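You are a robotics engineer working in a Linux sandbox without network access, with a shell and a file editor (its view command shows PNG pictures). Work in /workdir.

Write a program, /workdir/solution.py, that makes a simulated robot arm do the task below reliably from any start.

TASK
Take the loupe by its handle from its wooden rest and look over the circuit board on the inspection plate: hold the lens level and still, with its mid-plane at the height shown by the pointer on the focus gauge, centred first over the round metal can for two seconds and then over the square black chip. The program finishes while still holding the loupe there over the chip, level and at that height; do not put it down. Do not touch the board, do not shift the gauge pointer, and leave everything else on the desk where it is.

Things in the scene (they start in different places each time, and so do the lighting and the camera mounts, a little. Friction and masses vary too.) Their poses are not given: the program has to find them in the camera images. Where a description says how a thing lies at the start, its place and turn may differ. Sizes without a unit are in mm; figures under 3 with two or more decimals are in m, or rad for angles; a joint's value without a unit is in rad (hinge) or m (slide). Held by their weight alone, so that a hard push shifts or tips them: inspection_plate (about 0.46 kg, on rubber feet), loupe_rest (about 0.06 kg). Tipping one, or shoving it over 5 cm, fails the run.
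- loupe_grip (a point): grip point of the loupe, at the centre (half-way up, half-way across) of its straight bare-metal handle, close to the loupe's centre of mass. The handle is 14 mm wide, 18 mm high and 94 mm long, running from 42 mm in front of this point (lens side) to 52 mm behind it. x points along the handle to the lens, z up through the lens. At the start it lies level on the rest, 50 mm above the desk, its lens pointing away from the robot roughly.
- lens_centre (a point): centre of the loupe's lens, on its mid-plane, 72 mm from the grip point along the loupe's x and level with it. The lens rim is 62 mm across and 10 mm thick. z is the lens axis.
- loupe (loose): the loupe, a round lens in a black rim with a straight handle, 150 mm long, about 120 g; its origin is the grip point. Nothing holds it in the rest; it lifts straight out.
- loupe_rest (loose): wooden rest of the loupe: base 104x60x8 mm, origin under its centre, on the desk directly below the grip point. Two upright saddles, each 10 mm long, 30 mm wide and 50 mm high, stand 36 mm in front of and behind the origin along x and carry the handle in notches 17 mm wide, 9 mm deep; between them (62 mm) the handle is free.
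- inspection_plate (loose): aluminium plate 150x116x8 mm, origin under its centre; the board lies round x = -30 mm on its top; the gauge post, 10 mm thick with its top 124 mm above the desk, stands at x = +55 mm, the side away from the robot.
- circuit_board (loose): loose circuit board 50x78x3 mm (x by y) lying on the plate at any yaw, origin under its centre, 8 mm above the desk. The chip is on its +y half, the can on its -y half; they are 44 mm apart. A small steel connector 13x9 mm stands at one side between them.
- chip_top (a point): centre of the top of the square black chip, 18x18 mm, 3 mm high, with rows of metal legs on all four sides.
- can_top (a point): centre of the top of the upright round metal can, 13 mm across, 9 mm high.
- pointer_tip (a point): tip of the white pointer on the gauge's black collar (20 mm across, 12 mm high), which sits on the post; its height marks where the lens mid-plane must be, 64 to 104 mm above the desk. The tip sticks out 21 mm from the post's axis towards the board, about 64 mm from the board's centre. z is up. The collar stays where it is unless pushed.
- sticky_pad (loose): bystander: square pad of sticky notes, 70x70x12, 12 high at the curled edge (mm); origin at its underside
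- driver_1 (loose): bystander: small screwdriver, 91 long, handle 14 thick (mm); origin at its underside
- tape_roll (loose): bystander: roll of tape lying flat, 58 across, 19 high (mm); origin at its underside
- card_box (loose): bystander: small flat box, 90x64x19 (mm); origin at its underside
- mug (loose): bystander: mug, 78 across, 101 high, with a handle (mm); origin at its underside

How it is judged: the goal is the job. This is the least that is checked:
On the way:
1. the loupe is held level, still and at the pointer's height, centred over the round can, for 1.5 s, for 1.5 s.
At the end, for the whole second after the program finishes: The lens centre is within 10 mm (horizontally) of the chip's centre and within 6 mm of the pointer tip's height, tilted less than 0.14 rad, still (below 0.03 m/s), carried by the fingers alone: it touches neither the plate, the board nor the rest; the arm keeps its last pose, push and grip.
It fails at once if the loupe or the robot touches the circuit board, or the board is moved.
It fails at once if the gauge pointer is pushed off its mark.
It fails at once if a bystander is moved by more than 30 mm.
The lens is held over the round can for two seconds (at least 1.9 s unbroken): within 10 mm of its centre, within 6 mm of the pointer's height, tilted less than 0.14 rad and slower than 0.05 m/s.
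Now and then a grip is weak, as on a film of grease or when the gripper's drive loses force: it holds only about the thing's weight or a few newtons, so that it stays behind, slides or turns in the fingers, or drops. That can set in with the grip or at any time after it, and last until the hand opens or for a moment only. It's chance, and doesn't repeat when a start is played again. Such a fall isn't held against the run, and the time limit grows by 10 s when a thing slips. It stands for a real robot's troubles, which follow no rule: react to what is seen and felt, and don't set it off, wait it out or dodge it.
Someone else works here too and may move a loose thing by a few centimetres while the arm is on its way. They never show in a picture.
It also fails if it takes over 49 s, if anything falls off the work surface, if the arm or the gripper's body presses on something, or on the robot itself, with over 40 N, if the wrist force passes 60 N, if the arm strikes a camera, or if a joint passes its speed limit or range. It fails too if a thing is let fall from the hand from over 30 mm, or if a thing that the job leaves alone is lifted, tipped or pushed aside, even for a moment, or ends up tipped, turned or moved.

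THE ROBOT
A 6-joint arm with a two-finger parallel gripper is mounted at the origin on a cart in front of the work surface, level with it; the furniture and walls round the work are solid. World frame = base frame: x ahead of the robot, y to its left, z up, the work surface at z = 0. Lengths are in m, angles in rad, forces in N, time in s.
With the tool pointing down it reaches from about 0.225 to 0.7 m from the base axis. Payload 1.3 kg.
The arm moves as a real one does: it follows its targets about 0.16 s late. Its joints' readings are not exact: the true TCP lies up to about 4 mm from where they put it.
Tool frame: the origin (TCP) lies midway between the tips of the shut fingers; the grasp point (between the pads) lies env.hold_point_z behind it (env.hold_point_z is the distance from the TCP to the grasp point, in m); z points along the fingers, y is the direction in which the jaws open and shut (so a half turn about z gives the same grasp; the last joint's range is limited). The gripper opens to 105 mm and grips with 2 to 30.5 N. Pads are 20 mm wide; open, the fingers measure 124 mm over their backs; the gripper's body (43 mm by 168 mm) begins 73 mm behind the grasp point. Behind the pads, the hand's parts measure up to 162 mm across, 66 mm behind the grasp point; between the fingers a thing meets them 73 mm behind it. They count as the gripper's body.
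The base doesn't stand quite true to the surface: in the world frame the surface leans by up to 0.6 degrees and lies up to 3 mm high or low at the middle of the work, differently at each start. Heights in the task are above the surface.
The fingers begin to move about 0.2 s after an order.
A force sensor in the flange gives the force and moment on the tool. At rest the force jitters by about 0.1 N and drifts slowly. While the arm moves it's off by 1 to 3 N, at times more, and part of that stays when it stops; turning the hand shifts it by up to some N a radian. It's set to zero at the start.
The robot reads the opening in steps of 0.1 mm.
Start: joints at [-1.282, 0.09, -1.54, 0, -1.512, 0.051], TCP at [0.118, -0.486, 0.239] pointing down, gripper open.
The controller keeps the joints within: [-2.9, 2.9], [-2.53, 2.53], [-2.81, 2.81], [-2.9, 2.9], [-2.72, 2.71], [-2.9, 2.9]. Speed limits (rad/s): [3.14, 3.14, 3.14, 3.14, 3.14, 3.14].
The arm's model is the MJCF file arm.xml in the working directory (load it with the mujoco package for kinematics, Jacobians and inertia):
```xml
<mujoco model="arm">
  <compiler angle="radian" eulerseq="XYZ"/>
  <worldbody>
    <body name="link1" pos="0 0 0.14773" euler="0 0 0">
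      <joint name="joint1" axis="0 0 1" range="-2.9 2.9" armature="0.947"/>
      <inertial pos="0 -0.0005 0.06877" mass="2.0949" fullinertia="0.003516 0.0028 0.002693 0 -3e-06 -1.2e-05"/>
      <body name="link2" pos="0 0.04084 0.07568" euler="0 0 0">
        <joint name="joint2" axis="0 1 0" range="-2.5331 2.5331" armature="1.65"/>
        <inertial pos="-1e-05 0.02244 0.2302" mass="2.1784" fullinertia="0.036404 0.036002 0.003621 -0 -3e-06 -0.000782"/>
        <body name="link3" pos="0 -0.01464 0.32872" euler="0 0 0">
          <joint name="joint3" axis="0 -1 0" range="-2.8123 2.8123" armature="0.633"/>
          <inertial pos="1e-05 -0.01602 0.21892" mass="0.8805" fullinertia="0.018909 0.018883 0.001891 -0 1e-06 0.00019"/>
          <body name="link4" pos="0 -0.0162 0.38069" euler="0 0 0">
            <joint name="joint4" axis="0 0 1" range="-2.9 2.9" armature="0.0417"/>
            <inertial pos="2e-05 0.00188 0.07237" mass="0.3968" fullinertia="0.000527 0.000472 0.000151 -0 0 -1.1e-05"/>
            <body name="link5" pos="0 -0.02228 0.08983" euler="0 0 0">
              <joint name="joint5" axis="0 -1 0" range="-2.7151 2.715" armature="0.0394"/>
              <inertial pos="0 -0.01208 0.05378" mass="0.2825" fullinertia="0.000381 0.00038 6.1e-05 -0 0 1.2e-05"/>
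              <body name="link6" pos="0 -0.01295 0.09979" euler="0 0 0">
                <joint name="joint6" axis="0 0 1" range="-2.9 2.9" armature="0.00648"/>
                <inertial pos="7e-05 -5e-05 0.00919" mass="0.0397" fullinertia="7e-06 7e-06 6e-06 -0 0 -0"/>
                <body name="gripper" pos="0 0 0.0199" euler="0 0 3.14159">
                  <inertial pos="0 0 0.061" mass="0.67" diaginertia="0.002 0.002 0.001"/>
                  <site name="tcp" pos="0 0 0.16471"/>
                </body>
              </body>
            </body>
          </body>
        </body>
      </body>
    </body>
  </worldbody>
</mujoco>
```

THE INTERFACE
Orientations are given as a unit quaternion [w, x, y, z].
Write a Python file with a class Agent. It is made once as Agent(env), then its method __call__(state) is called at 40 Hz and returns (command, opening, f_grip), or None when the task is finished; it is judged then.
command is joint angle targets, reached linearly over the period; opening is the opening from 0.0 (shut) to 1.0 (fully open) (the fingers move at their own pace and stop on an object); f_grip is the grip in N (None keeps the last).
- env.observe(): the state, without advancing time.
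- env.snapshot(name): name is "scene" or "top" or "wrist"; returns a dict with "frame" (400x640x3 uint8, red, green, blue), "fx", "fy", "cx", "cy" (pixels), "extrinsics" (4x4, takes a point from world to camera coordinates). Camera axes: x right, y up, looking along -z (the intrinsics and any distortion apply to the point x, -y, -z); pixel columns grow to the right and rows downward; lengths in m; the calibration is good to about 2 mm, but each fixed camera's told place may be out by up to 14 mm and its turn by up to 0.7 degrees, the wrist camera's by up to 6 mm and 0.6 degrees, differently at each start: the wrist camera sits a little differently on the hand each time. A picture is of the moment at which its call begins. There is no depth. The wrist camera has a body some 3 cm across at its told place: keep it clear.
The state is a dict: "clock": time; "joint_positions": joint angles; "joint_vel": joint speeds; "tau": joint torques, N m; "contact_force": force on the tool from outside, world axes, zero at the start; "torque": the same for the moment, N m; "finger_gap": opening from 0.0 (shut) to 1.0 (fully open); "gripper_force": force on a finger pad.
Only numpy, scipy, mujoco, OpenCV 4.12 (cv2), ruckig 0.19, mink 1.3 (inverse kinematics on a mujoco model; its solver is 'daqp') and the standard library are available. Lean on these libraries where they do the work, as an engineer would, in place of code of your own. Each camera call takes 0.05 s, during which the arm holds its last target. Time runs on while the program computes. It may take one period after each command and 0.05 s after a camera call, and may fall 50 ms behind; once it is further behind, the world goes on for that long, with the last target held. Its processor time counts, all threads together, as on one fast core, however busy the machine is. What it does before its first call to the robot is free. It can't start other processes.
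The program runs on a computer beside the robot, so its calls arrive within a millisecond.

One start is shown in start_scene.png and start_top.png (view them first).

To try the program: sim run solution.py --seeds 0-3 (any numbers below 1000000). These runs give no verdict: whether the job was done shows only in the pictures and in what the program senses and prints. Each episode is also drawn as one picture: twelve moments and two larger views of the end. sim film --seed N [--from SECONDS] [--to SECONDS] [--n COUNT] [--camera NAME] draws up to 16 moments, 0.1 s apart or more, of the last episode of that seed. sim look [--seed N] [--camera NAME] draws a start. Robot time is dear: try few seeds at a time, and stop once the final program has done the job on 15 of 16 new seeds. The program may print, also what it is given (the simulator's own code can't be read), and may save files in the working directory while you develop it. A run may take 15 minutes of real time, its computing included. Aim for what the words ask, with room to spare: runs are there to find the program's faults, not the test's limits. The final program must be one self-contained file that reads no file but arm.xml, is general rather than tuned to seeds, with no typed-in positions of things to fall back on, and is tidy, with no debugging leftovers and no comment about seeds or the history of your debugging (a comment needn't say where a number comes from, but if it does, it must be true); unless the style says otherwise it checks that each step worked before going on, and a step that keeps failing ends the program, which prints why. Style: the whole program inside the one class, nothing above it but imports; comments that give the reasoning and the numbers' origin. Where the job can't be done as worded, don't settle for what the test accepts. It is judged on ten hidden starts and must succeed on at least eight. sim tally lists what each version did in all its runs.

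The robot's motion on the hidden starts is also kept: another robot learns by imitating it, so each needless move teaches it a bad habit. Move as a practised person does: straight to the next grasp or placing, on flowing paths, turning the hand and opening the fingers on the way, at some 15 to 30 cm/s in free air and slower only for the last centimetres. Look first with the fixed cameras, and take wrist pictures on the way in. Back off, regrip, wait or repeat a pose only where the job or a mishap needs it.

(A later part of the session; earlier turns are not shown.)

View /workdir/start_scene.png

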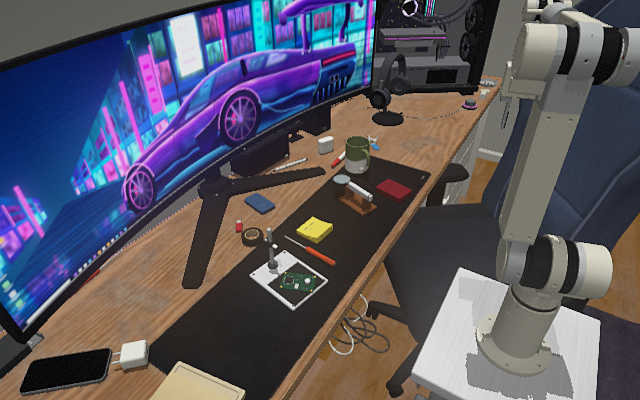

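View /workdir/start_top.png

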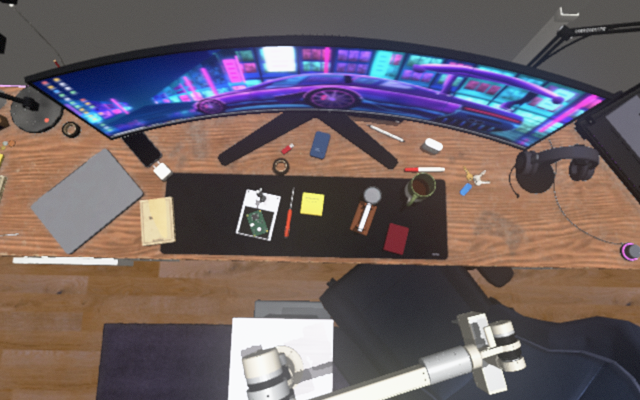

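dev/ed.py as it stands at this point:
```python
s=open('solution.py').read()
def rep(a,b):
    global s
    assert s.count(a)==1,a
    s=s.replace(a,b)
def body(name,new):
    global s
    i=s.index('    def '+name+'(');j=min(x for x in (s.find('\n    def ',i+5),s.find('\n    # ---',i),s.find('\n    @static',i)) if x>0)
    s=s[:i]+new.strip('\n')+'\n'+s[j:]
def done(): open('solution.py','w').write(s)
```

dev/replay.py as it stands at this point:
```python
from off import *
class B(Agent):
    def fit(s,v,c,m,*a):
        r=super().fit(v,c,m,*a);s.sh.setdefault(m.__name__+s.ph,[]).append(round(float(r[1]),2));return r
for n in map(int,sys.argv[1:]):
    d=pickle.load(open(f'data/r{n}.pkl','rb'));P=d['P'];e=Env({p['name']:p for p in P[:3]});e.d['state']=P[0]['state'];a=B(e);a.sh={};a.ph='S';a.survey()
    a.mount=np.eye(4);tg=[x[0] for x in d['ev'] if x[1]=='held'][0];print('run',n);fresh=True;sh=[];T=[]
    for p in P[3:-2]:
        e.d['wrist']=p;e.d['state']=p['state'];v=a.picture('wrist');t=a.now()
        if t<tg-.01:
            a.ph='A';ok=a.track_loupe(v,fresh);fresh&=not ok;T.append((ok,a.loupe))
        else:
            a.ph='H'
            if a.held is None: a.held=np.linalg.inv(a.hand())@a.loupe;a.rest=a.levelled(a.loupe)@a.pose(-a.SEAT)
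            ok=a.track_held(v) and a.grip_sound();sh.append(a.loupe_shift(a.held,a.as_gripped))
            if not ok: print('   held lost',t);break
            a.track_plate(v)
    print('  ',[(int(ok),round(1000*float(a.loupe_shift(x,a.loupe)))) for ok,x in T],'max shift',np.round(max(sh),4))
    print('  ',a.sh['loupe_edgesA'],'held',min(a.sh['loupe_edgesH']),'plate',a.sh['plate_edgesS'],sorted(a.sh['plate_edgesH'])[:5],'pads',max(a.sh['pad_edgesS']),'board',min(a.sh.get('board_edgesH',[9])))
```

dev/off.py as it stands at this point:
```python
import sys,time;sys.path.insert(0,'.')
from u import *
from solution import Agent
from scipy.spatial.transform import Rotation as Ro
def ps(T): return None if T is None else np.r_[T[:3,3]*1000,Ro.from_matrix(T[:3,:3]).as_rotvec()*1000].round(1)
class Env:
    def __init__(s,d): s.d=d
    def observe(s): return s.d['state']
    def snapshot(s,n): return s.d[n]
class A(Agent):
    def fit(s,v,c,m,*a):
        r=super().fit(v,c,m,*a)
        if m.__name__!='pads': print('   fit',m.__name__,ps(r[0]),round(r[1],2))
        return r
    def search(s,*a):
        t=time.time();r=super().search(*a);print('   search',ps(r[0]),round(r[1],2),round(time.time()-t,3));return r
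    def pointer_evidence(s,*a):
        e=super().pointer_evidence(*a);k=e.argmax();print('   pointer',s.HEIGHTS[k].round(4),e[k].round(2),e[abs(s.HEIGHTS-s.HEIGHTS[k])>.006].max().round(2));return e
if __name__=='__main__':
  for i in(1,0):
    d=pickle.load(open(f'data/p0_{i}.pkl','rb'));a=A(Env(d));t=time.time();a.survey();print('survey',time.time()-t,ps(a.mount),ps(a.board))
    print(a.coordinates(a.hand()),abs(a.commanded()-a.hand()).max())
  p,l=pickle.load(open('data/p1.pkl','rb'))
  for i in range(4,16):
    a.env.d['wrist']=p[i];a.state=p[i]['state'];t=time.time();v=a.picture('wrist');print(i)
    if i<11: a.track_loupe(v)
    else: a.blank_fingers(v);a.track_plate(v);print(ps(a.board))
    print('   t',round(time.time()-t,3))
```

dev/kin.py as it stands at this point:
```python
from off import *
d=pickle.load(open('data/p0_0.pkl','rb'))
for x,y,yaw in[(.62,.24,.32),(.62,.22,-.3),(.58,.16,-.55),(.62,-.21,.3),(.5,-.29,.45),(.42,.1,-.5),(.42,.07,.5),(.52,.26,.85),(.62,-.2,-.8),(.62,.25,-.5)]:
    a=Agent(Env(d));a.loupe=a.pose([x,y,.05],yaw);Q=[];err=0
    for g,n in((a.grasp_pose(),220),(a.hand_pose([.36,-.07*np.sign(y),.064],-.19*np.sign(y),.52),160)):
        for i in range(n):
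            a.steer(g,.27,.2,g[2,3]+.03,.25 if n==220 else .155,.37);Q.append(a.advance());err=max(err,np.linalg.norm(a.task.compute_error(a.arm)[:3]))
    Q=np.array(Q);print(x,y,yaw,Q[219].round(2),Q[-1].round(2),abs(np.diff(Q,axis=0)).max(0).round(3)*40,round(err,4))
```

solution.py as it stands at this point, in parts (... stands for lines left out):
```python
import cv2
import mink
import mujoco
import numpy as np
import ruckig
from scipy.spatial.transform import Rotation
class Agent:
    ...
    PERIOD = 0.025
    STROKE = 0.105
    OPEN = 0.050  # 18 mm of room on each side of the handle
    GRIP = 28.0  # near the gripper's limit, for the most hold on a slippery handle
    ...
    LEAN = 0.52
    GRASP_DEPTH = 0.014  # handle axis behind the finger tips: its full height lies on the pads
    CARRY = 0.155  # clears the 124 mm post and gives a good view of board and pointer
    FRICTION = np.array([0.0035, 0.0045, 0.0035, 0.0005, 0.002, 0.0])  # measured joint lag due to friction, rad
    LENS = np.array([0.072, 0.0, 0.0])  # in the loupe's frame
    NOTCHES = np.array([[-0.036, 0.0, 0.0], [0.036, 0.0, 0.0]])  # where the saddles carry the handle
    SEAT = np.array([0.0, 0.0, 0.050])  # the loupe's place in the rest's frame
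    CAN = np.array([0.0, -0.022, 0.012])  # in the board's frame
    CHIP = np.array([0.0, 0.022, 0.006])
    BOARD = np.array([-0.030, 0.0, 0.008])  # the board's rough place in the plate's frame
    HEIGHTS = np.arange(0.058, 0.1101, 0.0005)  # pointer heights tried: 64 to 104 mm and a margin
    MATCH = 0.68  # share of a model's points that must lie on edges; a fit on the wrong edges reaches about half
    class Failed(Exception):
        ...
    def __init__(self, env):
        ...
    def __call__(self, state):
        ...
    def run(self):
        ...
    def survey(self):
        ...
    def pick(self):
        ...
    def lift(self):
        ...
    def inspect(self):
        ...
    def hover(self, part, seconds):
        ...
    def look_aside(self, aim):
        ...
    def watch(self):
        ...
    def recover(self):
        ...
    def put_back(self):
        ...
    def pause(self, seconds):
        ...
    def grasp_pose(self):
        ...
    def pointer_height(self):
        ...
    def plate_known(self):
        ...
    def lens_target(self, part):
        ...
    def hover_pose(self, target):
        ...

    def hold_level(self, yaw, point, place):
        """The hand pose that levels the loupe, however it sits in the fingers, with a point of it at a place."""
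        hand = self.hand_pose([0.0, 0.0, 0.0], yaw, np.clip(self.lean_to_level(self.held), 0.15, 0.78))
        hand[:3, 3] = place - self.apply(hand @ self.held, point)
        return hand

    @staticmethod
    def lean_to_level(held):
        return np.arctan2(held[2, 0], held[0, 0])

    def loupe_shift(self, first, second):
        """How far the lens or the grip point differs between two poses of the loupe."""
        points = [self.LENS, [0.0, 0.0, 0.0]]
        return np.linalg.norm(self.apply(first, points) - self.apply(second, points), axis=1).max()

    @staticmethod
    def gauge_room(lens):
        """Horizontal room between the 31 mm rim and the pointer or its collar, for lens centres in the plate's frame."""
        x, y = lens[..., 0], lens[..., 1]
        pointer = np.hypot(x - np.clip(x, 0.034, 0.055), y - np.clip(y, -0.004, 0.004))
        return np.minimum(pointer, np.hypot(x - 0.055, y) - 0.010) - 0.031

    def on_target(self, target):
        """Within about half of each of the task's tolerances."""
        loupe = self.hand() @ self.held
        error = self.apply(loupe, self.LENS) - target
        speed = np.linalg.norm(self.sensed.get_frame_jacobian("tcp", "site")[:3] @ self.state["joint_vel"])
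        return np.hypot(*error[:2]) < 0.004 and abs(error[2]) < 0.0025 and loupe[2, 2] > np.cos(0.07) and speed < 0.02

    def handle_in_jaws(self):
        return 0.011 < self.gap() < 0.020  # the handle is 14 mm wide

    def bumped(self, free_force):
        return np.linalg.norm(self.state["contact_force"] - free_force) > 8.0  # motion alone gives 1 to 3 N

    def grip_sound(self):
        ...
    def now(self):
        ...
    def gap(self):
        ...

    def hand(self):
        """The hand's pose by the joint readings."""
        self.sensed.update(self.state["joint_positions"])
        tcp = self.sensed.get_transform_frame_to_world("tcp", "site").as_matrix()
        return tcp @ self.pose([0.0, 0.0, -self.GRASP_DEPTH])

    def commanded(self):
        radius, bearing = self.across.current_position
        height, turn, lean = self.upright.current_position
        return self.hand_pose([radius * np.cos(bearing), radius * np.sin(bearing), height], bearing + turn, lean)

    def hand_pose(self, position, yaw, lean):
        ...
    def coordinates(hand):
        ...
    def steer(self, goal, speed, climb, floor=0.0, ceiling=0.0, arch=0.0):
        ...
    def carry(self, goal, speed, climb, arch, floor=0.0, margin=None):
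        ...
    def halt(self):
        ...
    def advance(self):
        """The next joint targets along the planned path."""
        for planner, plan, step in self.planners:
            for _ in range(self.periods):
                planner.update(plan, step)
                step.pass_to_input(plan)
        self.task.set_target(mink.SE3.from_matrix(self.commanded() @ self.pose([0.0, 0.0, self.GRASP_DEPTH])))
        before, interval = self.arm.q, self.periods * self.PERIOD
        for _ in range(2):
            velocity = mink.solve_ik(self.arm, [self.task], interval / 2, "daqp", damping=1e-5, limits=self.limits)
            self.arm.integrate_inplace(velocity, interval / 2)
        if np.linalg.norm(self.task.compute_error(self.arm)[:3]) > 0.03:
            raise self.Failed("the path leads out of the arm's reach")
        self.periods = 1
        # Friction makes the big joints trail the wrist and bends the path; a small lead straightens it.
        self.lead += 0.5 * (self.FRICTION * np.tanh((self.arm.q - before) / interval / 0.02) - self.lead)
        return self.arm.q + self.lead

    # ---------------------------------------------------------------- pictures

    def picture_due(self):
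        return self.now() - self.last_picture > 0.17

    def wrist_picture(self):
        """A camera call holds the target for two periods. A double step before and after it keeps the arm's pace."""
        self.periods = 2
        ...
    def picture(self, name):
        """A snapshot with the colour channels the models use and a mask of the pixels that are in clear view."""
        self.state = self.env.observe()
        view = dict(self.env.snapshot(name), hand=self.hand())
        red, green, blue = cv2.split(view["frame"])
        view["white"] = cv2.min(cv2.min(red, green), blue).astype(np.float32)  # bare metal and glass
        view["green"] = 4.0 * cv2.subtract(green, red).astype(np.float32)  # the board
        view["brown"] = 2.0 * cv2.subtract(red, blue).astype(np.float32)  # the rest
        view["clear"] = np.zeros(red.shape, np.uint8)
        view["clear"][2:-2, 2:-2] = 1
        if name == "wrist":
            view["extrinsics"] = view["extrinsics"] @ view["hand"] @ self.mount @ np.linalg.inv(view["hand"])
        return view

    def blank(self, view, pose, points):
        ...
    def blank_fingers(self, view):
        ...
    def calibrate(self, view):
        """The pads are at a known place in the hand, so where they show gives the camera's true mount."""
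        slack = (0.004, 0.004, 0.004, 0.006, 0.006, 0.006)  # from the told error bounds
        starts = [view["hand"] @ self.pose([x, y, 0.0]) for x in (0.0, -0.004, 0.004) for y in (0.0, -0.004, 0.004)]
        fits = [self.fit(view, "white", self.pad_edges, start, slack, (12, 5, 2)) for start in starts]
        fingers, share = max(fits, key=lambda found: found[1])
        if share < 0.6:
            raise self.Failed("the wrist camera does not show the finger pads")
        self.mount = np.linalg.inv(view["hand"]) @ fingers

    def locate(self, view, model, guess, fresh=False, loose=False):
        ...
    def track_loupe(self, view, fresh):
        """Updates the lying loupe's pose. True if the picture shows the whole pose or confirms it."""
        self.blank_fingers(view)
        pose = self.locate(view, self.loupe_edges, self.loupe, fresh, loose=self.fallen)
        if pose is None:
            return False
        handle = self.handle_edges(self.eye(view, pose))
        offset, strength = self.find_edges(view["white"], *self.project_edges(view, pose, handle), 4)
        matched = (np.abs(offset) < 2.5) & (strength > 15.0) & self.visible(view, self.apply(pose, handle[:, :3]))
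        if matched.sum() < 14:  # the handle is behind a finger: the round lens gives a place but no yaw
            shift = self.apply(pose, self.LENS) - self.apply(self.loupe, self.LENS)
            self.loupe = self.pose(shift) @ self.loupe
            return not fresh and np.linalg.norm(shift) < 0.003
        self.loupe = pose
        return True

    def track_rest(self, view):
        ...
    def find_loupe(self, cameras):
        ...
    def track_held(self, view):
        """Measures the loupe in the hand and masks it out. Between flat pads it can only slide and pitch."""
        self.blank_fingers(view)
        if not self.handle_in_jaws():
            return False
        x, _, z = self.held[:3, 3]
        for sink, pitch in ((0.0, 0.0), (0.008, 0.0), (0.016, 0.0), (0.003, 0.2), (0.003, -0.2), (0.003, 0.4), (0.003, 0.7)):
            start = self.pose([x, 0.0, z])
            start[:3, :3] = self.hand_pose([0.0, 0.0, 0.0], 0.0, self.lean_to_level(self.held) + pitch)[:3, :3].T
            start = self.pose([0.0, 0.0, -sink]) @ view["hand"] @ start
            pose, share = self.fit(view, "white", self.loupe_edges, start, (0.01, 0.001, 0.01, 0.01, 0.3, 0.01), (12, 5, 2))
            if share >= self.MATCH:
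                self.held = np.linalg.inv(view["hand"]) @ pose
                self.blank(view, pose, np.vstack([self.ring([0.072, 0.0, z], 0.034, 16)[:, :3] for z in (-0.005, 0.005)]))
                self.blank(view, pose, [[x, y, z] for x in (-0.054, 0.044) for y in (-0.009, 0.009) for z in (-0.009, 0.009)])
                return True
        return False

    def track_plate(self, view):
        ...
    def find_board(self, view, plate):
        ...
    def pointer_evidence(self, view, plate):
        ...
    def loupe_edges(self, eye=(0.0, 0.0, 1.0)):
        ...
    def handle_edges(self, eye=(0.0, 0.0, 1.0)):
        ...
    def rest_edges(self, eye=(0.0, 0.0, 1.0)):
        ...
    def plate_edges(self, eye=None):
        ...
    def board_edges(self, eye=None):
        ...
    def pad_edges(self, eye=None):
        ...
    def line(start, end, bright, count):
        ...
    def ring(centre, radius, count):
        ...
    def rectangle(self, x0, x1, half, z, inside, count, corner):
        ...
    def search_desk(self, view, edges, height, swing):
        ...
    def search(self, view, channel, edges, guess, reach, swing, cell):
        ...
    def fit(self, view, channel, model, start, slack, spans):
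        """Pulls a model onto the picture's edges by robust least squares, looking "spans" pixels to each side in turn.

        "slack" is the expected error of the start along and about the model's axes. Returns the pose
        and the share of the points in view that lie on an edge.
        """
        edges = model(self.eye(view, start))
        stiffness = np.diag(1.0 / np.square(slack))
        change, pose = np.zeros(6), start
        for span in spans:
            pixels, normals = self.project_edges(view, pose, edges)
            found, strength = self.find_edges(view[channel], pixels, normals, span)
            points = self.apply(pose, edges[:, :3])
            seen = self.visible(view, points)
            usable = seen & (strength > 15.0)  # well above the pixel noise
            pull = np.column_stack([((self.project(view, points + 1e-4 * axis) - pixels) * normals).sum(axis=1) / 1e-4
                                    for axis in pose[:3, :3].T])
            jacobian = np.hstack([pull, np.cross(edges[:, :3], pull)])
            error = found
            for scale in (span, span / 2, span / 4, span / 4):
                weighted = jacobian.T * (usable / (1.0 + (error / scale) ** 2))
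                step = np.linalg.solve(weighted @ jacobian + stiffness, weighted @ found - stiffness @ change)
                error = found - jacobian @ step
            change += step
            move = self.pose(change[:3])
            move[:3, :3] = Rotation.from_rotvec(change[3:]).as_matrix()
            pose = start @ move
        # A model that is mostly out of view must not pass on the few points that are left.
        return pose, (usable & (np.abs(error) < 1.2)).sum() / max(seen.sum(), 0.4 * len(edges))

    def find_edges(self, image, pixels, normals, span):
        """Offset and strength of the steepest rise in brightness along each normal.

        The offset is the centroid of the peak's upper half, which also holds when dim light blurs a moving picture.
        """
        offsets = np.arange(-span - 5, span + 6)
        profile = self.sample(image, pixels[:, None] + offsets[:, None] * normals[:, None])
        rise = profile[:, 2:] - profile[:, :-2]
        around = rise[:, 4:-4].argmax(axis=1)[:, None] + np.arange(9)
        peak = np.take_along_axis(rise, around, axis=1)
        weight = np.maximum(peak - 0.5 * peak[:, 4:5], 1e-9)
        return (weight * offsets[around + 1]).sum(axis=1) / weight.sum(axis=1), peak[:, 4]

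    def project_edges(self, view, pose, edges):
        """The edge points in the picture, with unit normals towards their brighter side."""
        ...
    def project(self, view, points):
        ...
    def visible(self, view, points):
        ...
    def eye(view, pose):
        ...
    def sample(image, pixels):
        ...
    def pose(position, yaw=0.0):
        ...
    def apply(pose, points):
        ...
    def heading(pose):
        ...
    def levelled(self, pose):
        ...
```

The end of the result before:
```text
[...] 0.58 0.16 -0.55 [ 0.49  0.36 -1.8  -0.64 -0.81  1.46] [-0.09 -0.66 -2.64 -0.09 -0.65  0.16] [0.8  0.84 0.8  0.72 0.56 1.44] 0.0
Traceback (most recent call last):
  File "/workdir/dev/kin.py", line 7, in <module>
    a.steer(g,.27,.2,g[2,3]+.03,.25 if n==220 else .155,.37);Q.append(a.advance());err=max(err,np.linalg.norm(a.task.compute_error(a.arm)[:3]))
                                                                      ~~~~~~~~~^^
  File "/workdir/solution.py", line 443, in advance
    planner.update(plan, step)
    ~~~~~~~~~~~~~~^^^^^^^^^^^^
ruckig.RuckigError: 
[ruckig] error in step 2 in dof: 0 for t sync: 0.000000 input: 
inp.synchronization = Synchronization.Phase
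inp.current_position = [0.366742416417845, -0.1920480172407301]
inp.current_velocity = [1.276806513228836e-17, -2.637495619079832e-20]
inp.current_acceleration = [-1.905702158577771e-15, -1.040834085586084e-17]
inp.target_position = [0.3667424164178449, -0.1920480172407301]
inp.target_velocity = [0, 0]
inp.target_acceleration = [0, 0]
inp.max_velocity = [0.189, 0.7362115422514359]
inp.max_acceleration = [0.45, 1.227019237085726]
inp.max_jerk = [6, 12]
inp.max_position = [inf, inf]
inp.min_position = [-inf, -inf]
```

```bash
cd /workdir; cat > dev/e5.py <<'E'
from ed import *
body('find_edges','''
    def find_edges(self, image, pixels, normals, span):
        """Offset, to a fraction of a pixel, and strength of the steepest rise in brightness along each normal."""
        offsets = np.arange(-span - 2, span + 3)
        profile = self.sample(image, pixels[:, None] + offsets[:, None] * normals[:, None])
        rise = profile[:, 2:] - profile[:, :-2]
        peak = rise[:, 1:-1].argmax(axis=1) + 1
        before, top, after = (rise[np.arange(len(peak)), peak + k] for k in (-1, 0, 1))
        return peak - span - 1 + np.clip(0.5 * (before - after) / np.minimum(before - 2 * top + after, -1e-6), -1, 1), top
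''')
rep("(np.abs(error) < 1.2))",'(np.abs(error) < 1.2 + view["blur"]))')
rep("hand=self.hand())\n","hand=self.hand(), blur=0.0)\n")
rep('''np.linalg.inv(view["hand"])
        return view''','''np.linalg.inv(view["hand"])
            view["blur"] = 4.0 * self.speed()  # in dim light, edges scatter by a pixel more at 0.25 m/s
        return view''')
rep('''            pose, share = self.fit(view, "white", self.loupe_edges, start, (0.01, 0.001,''','''            pose, share = self.fit(sharp, "white", self.loupe_edges, start, (0.01, 0.001,''')
rep("        x, _, z = self.held[:3, 3]\n","        sharp = dict(view, blur=0.0)  # the loupe moves with the camera\n        x, _, z = self.held[:3, 3]\n")
rep('''        speed = np.linalg.norm(self.sensed.get_frame_jacobian("tcp", "site")[:3] @ self.state["joint_vel"])
''','')
rep("and speed < 0.02","and self.speed() < 0.02")
rep('''    def commanded(self):''','''    def speed(self):
        self.sensed.update(self.state["joint_positions"])
        return np.linalg.norm(self.sensed.get_frame_jacobian("tcp", "site")[:3] @ self.state["joint_vel"])

    def commanded(self):''')
rep('''                planner.update(plan, step)
                step.pass_to_input(plan)
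''','''                self.step_plan(planner, plan, step)
''')
rep('''    # ---------------------------------------------------------------- pictures
''','''    @staticmethod
    def step_plan(planner, plan, step):
        """Ruckig can fail to synchronise a vanishingly small move, which needs no synchronising anyway."""
        wanted = plan.synchronization
        for plan.synchronization in (wanted, ruckig.Synchronization.No):
            try:
                planner.update(plan, step)
            except ruckig.RuckigError:
                continue
            step.pass_to_input(plan)
            break
        plan.synchronization = wanted

    # ---------------------------------------------------------------- pictures
''')
rep('''        for plan.synchronization in (wanted, ruckig.Synchronization.No):
''','''        for mode in (wanted, ruckig.Synchronization.No):
            plan.synchronization = mode
''')
done()
E
python dev/e5.py; python dev/replay.py 5 7 14 15 2>&1; python dev/kin.py; python - <<'E'
import sys;sys.path.insert(0,'dev')
from off import *
# planner stress: random, jumping goals
d=pickle.load(open('data/p0_0.pkl','rb'));rng=np.random.default_rng(0);a=Agent(Env(d));mx=0;Q=[]
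for k in range(250):
    g=a.hand_pose([rng.uniform(.38,.6),rng.uniform(-.3,.3),rng.uniform(.03,.15)],rng.uniform(-.4,.4),.52)
    for i in range(rng.integers(5,140)):
        if i%8==0: g[:3,3]+=rng.normal(0,10.**rng.uniform(-9,-2.5),3)
        a.periods=1+(i%6<2);p=a.periods;a.steer(g,.27,.2,g[2,3]+.03,.25,.37);Q.append(a.advance())
        if k and i: mx=max(mx,abs(Q[-1]-Q[-2]).max()/.025/p)
    if k%5==0:
        a.halt()
        for i in range(24):Q.append(a.advance())
print(len(Q),mx)
d=pickle.load(open('data/r16.pkl','rb'));P=d['P'];e=Env({p['name']:p for p in P[:3]});e.d['state']=P[0]['state'];a=Agent(e);a.survey();a.mount=np.eye(4);a.__class__=A
a.held=d['held']
for p in P[3:-2]:
    e.d['wrist']=p;e.d['state']=p['state'];v=a.picture('wrist');t=a.now()
    if 7<t<8.3: print(t);a.track_held(v);a.track_plate(v)
E
```

```text
run 5
   [(0, 14), (0, 14), (0, 14), (0, 5), (0, 4), (0, 4), (1, 1), (1, 0)] max shift 0.0007
   [1.0, 1.0, 1.0, 1.0, 0.9] held 0.87 plate [0.98, 0.99] [0.39, 0.93, 0.95, 0.95, 0.95] pads 1.0 board 0.96
run 7
   [(0, 18), (1, 4), (1, 4), (1, 4), (1, 3), (1, 2), (1, 1), (1, 0), (1, 0)] max shift 0.001
   [1.0, 1.0, 1.0, 0.91, 1.0, 1.0, 1.0, 0.89] held 0.87 plate [0.86, 0.98] [0.48, 0.95, 0.95, 0.95, 0.95] pads 1.0 board 1.0
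run 14
   [(0, 24), (0, 3), (1, 5), (1, 3), (1, 4), (1, 1), (1, 1), (1, 1), (1, 0), (1, 0)] max shift 0.0014
   [0.87, 0.86, 0.95, 1.0, 1.0, 0.9, 0.9, 0.9, 0.9] held 0.85 plate [0.91, 0.98] [0.17, 0.95, 0.95, 0.95, 0.95] pads 1.0 board 1.0
run 15
   [(0, 12), (0, 6), (1, 11), (1, 11), (1, 11), (1, 8), (1, 4), (1, 1), (1, 0)] max shift 0.0008
   [0.94, 0.93, 1.0, 1.0, 1.0, 1.0, 1.0, 1.0] held 0.87 plate [0.98, 0.99] [0.08, 0.83, 0.84, 0.85, 0.94] pads 1.0 board 9
0.62 0.24 0.32 [ 0.43  0.4  -1.72 -0.11 -0.51  0.19] [-0.09 -0.66 -2.64 -0.09 -0.65  0.16] [0.56 0.84 0.6  0.28 0.6  0.52] 0.0
0.62 0.22 -0.3 [ 0.52  0.46 -1.67 -0.58 -0.73  1.2 ] [-0.09 -0.66 -2.64 -0.09 -0.65  0.16] [0.76 0.84 0.76 0.72 0.6  1.4 ] 0.0
0.58 0.16 -0.55 [ 0.49  0.36 -1.8  -0.64 -0.81  1.46] [-0.09 -0.66 -2.64 -0.09 -0.65  0.16] [0.8  0.84 0.8  0.72 0.56 1.44] 0.0
0.62 -0.21 0.3 [-0.43  0.45 -1.61  0.51 -0.75 -1.05] [ 0.3  -0.66 -2.64 -0.09 -0.65  0.17] [0.6  0.84 0.8  0.8  0.56 1.52] 0.0
0.5 -0.29 0.45 [-0.71  0.35 -1.73  0.6  -0.93 -1.49] [ 0.3  -0.66 -2.64 -0.09 -0.65  0.17] [0.96 0.84 0.64 0.8  0.6  1.6 ] 0.0
0.42 0.1 -0.5 [ 0.55 -0.14 -2.35 -0.67 -0.77  1.5 ] [-0.09 -0.66 -2.64 -0.09 -0.65  0.16] [0.92 0.6  0.48 0.72 0.6  1.44] 0.0
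0.42 0.07 0.5 [ 0.09 -0.29 -2.41  0.37 -0.58 -0.67] [-0.09 -0.66 -2.64 -0.09 -0.65  0.16] [0.6  0.56 0.48 0.8  0.6  1.6 ] 0.0
0.52 0.26 0.85 [ 0.4   0.21 -1.92  0.41 -0.58 -0.74] [-0.09 -0.66 -2.64 -0.09 -0.65  0.16] [0.56 0.84 0.56 0.8  0.6  1.52] 0.0
0.62 -0.2 -0.8 [-0.16  0.41 -1.73 -0.53 -0.64  1.01] [ 0.3  -0.66 -2.64 -0.09 -0.65  0.17] [0.72 0.84 0.68 0.72 0.6  1.4 ] 0.0
0.62 0.25 -0.5 [ 0.59  0.56 -1.53 -0.6  -0.89  1.44] [-0.09 -0.66 -2.64 -0.09 -0.65  0.16] [0.8  0.84 0.88 0.72 0.6  1.44] 0.0
19452 1.608719572036934
7.0583
   fit loupe_edges [494.3 -59.4 124.2   1.2 -13.  110.7] 0.95
   fit plate_edges [540.5 188.4   0.1  -0.6   0.4 119.8] 0.05
   search [557.9 201.4   0.1   0.    0.  -73.3] 0.29 0.029
   fit plate_edges [556.7 197.8   5.9  -1.3  -0.7 -95.9] 0.74
   pointer 0.058 0.0 0.0
7.2583
   fit loupe_edges [493.  -33.7 153.5   0.2  -8.5  34.9] 0.95
   fit plate_edges [556.5 198.7   5.1  -0.3  -0.5 -89.6] 0.87
   fit board_edges [  529.2   199.8    13.1     0.5    -0.6 -2331.2] 0.83
   search [  530.4   199.3    13.1    -0.     -0.  -2281.8] 0.42 0.041
   fit board_edges [  529.    199.6    13.1     0.1    -0.  -2328.1] 0.87
   pointer 0.058 0.0 0.0
7.4583
   fit loupe_edges [491.9   9.2 159.1   0.6  -3.7  12.4] 0.95
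   fit plate_edges [554.8 198.4   3.8   1.9  -4.3 -80.8] 0.74
   fit board_edges [  528.2   201.3    11.7     6.2     0.2 -2336.9] 0.83
   search [  529.2   201.     11.7    -0.     -0.  -2319.3] 0.66 0.04
   fit board_edges [  527.8   201.6    11.7     0.2     0.4 -2337.2] 0.92
   pointer 0.0835 0.2 0.07
7.6583
   fit loupe_edges [488.1  58.7 159.8   1.7  -5.6  82.4] 0.95
   fit plate_edges [553.6 199.3   4.    3.8  -2.7 -76.1] 0.73
   fit board_edges [  527.2   201.1    12.      5.4     3.2 -2328. ] 0.9
   pointer 0.0835 0.13 0.05
7.8583
   fit loupe_edges [478.2 107.8 160.1   0.8  -6.6 181.9] 0.95
   fit plate_edges [553.3 201.2   3.1   1.3  -3.6 -74.6] 0.75
   fit board_edges [  525.7   202.3    11.1     5.     -0.3 -2325.3] 0.81
   search [  526.8   201.     11.1    -0.     -0.  -2326.5] 0.66 0.042
   fit board_edges [  526.7   201.3    11.1     0.2     0.1 -2336.8] 0.83
   pointer 0.0835 0.12 0.04
8.0583
   fit loupe_edges [464.6 152.9 156.1   2.5  -6.7 295.4] 0.93
   fit plate_edges [552.7 198.    6.2   2.3  -1.2 -65.3] 0.98
   fit board_edges [  524.9   201.1    14.3     2.6     2.  -2327.9] 0.93
   pointer 0.105 0.01 0.0
8.2583
   fit loupe_edges [451.5 185.6 138.    3.3  -9.7 349.1] 0.95
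   fit plate_edges [552.9 197.6   1.7  -3.9  -5.3 -83.7] 1.0
   pointer 0.084 0.11 0.02
```

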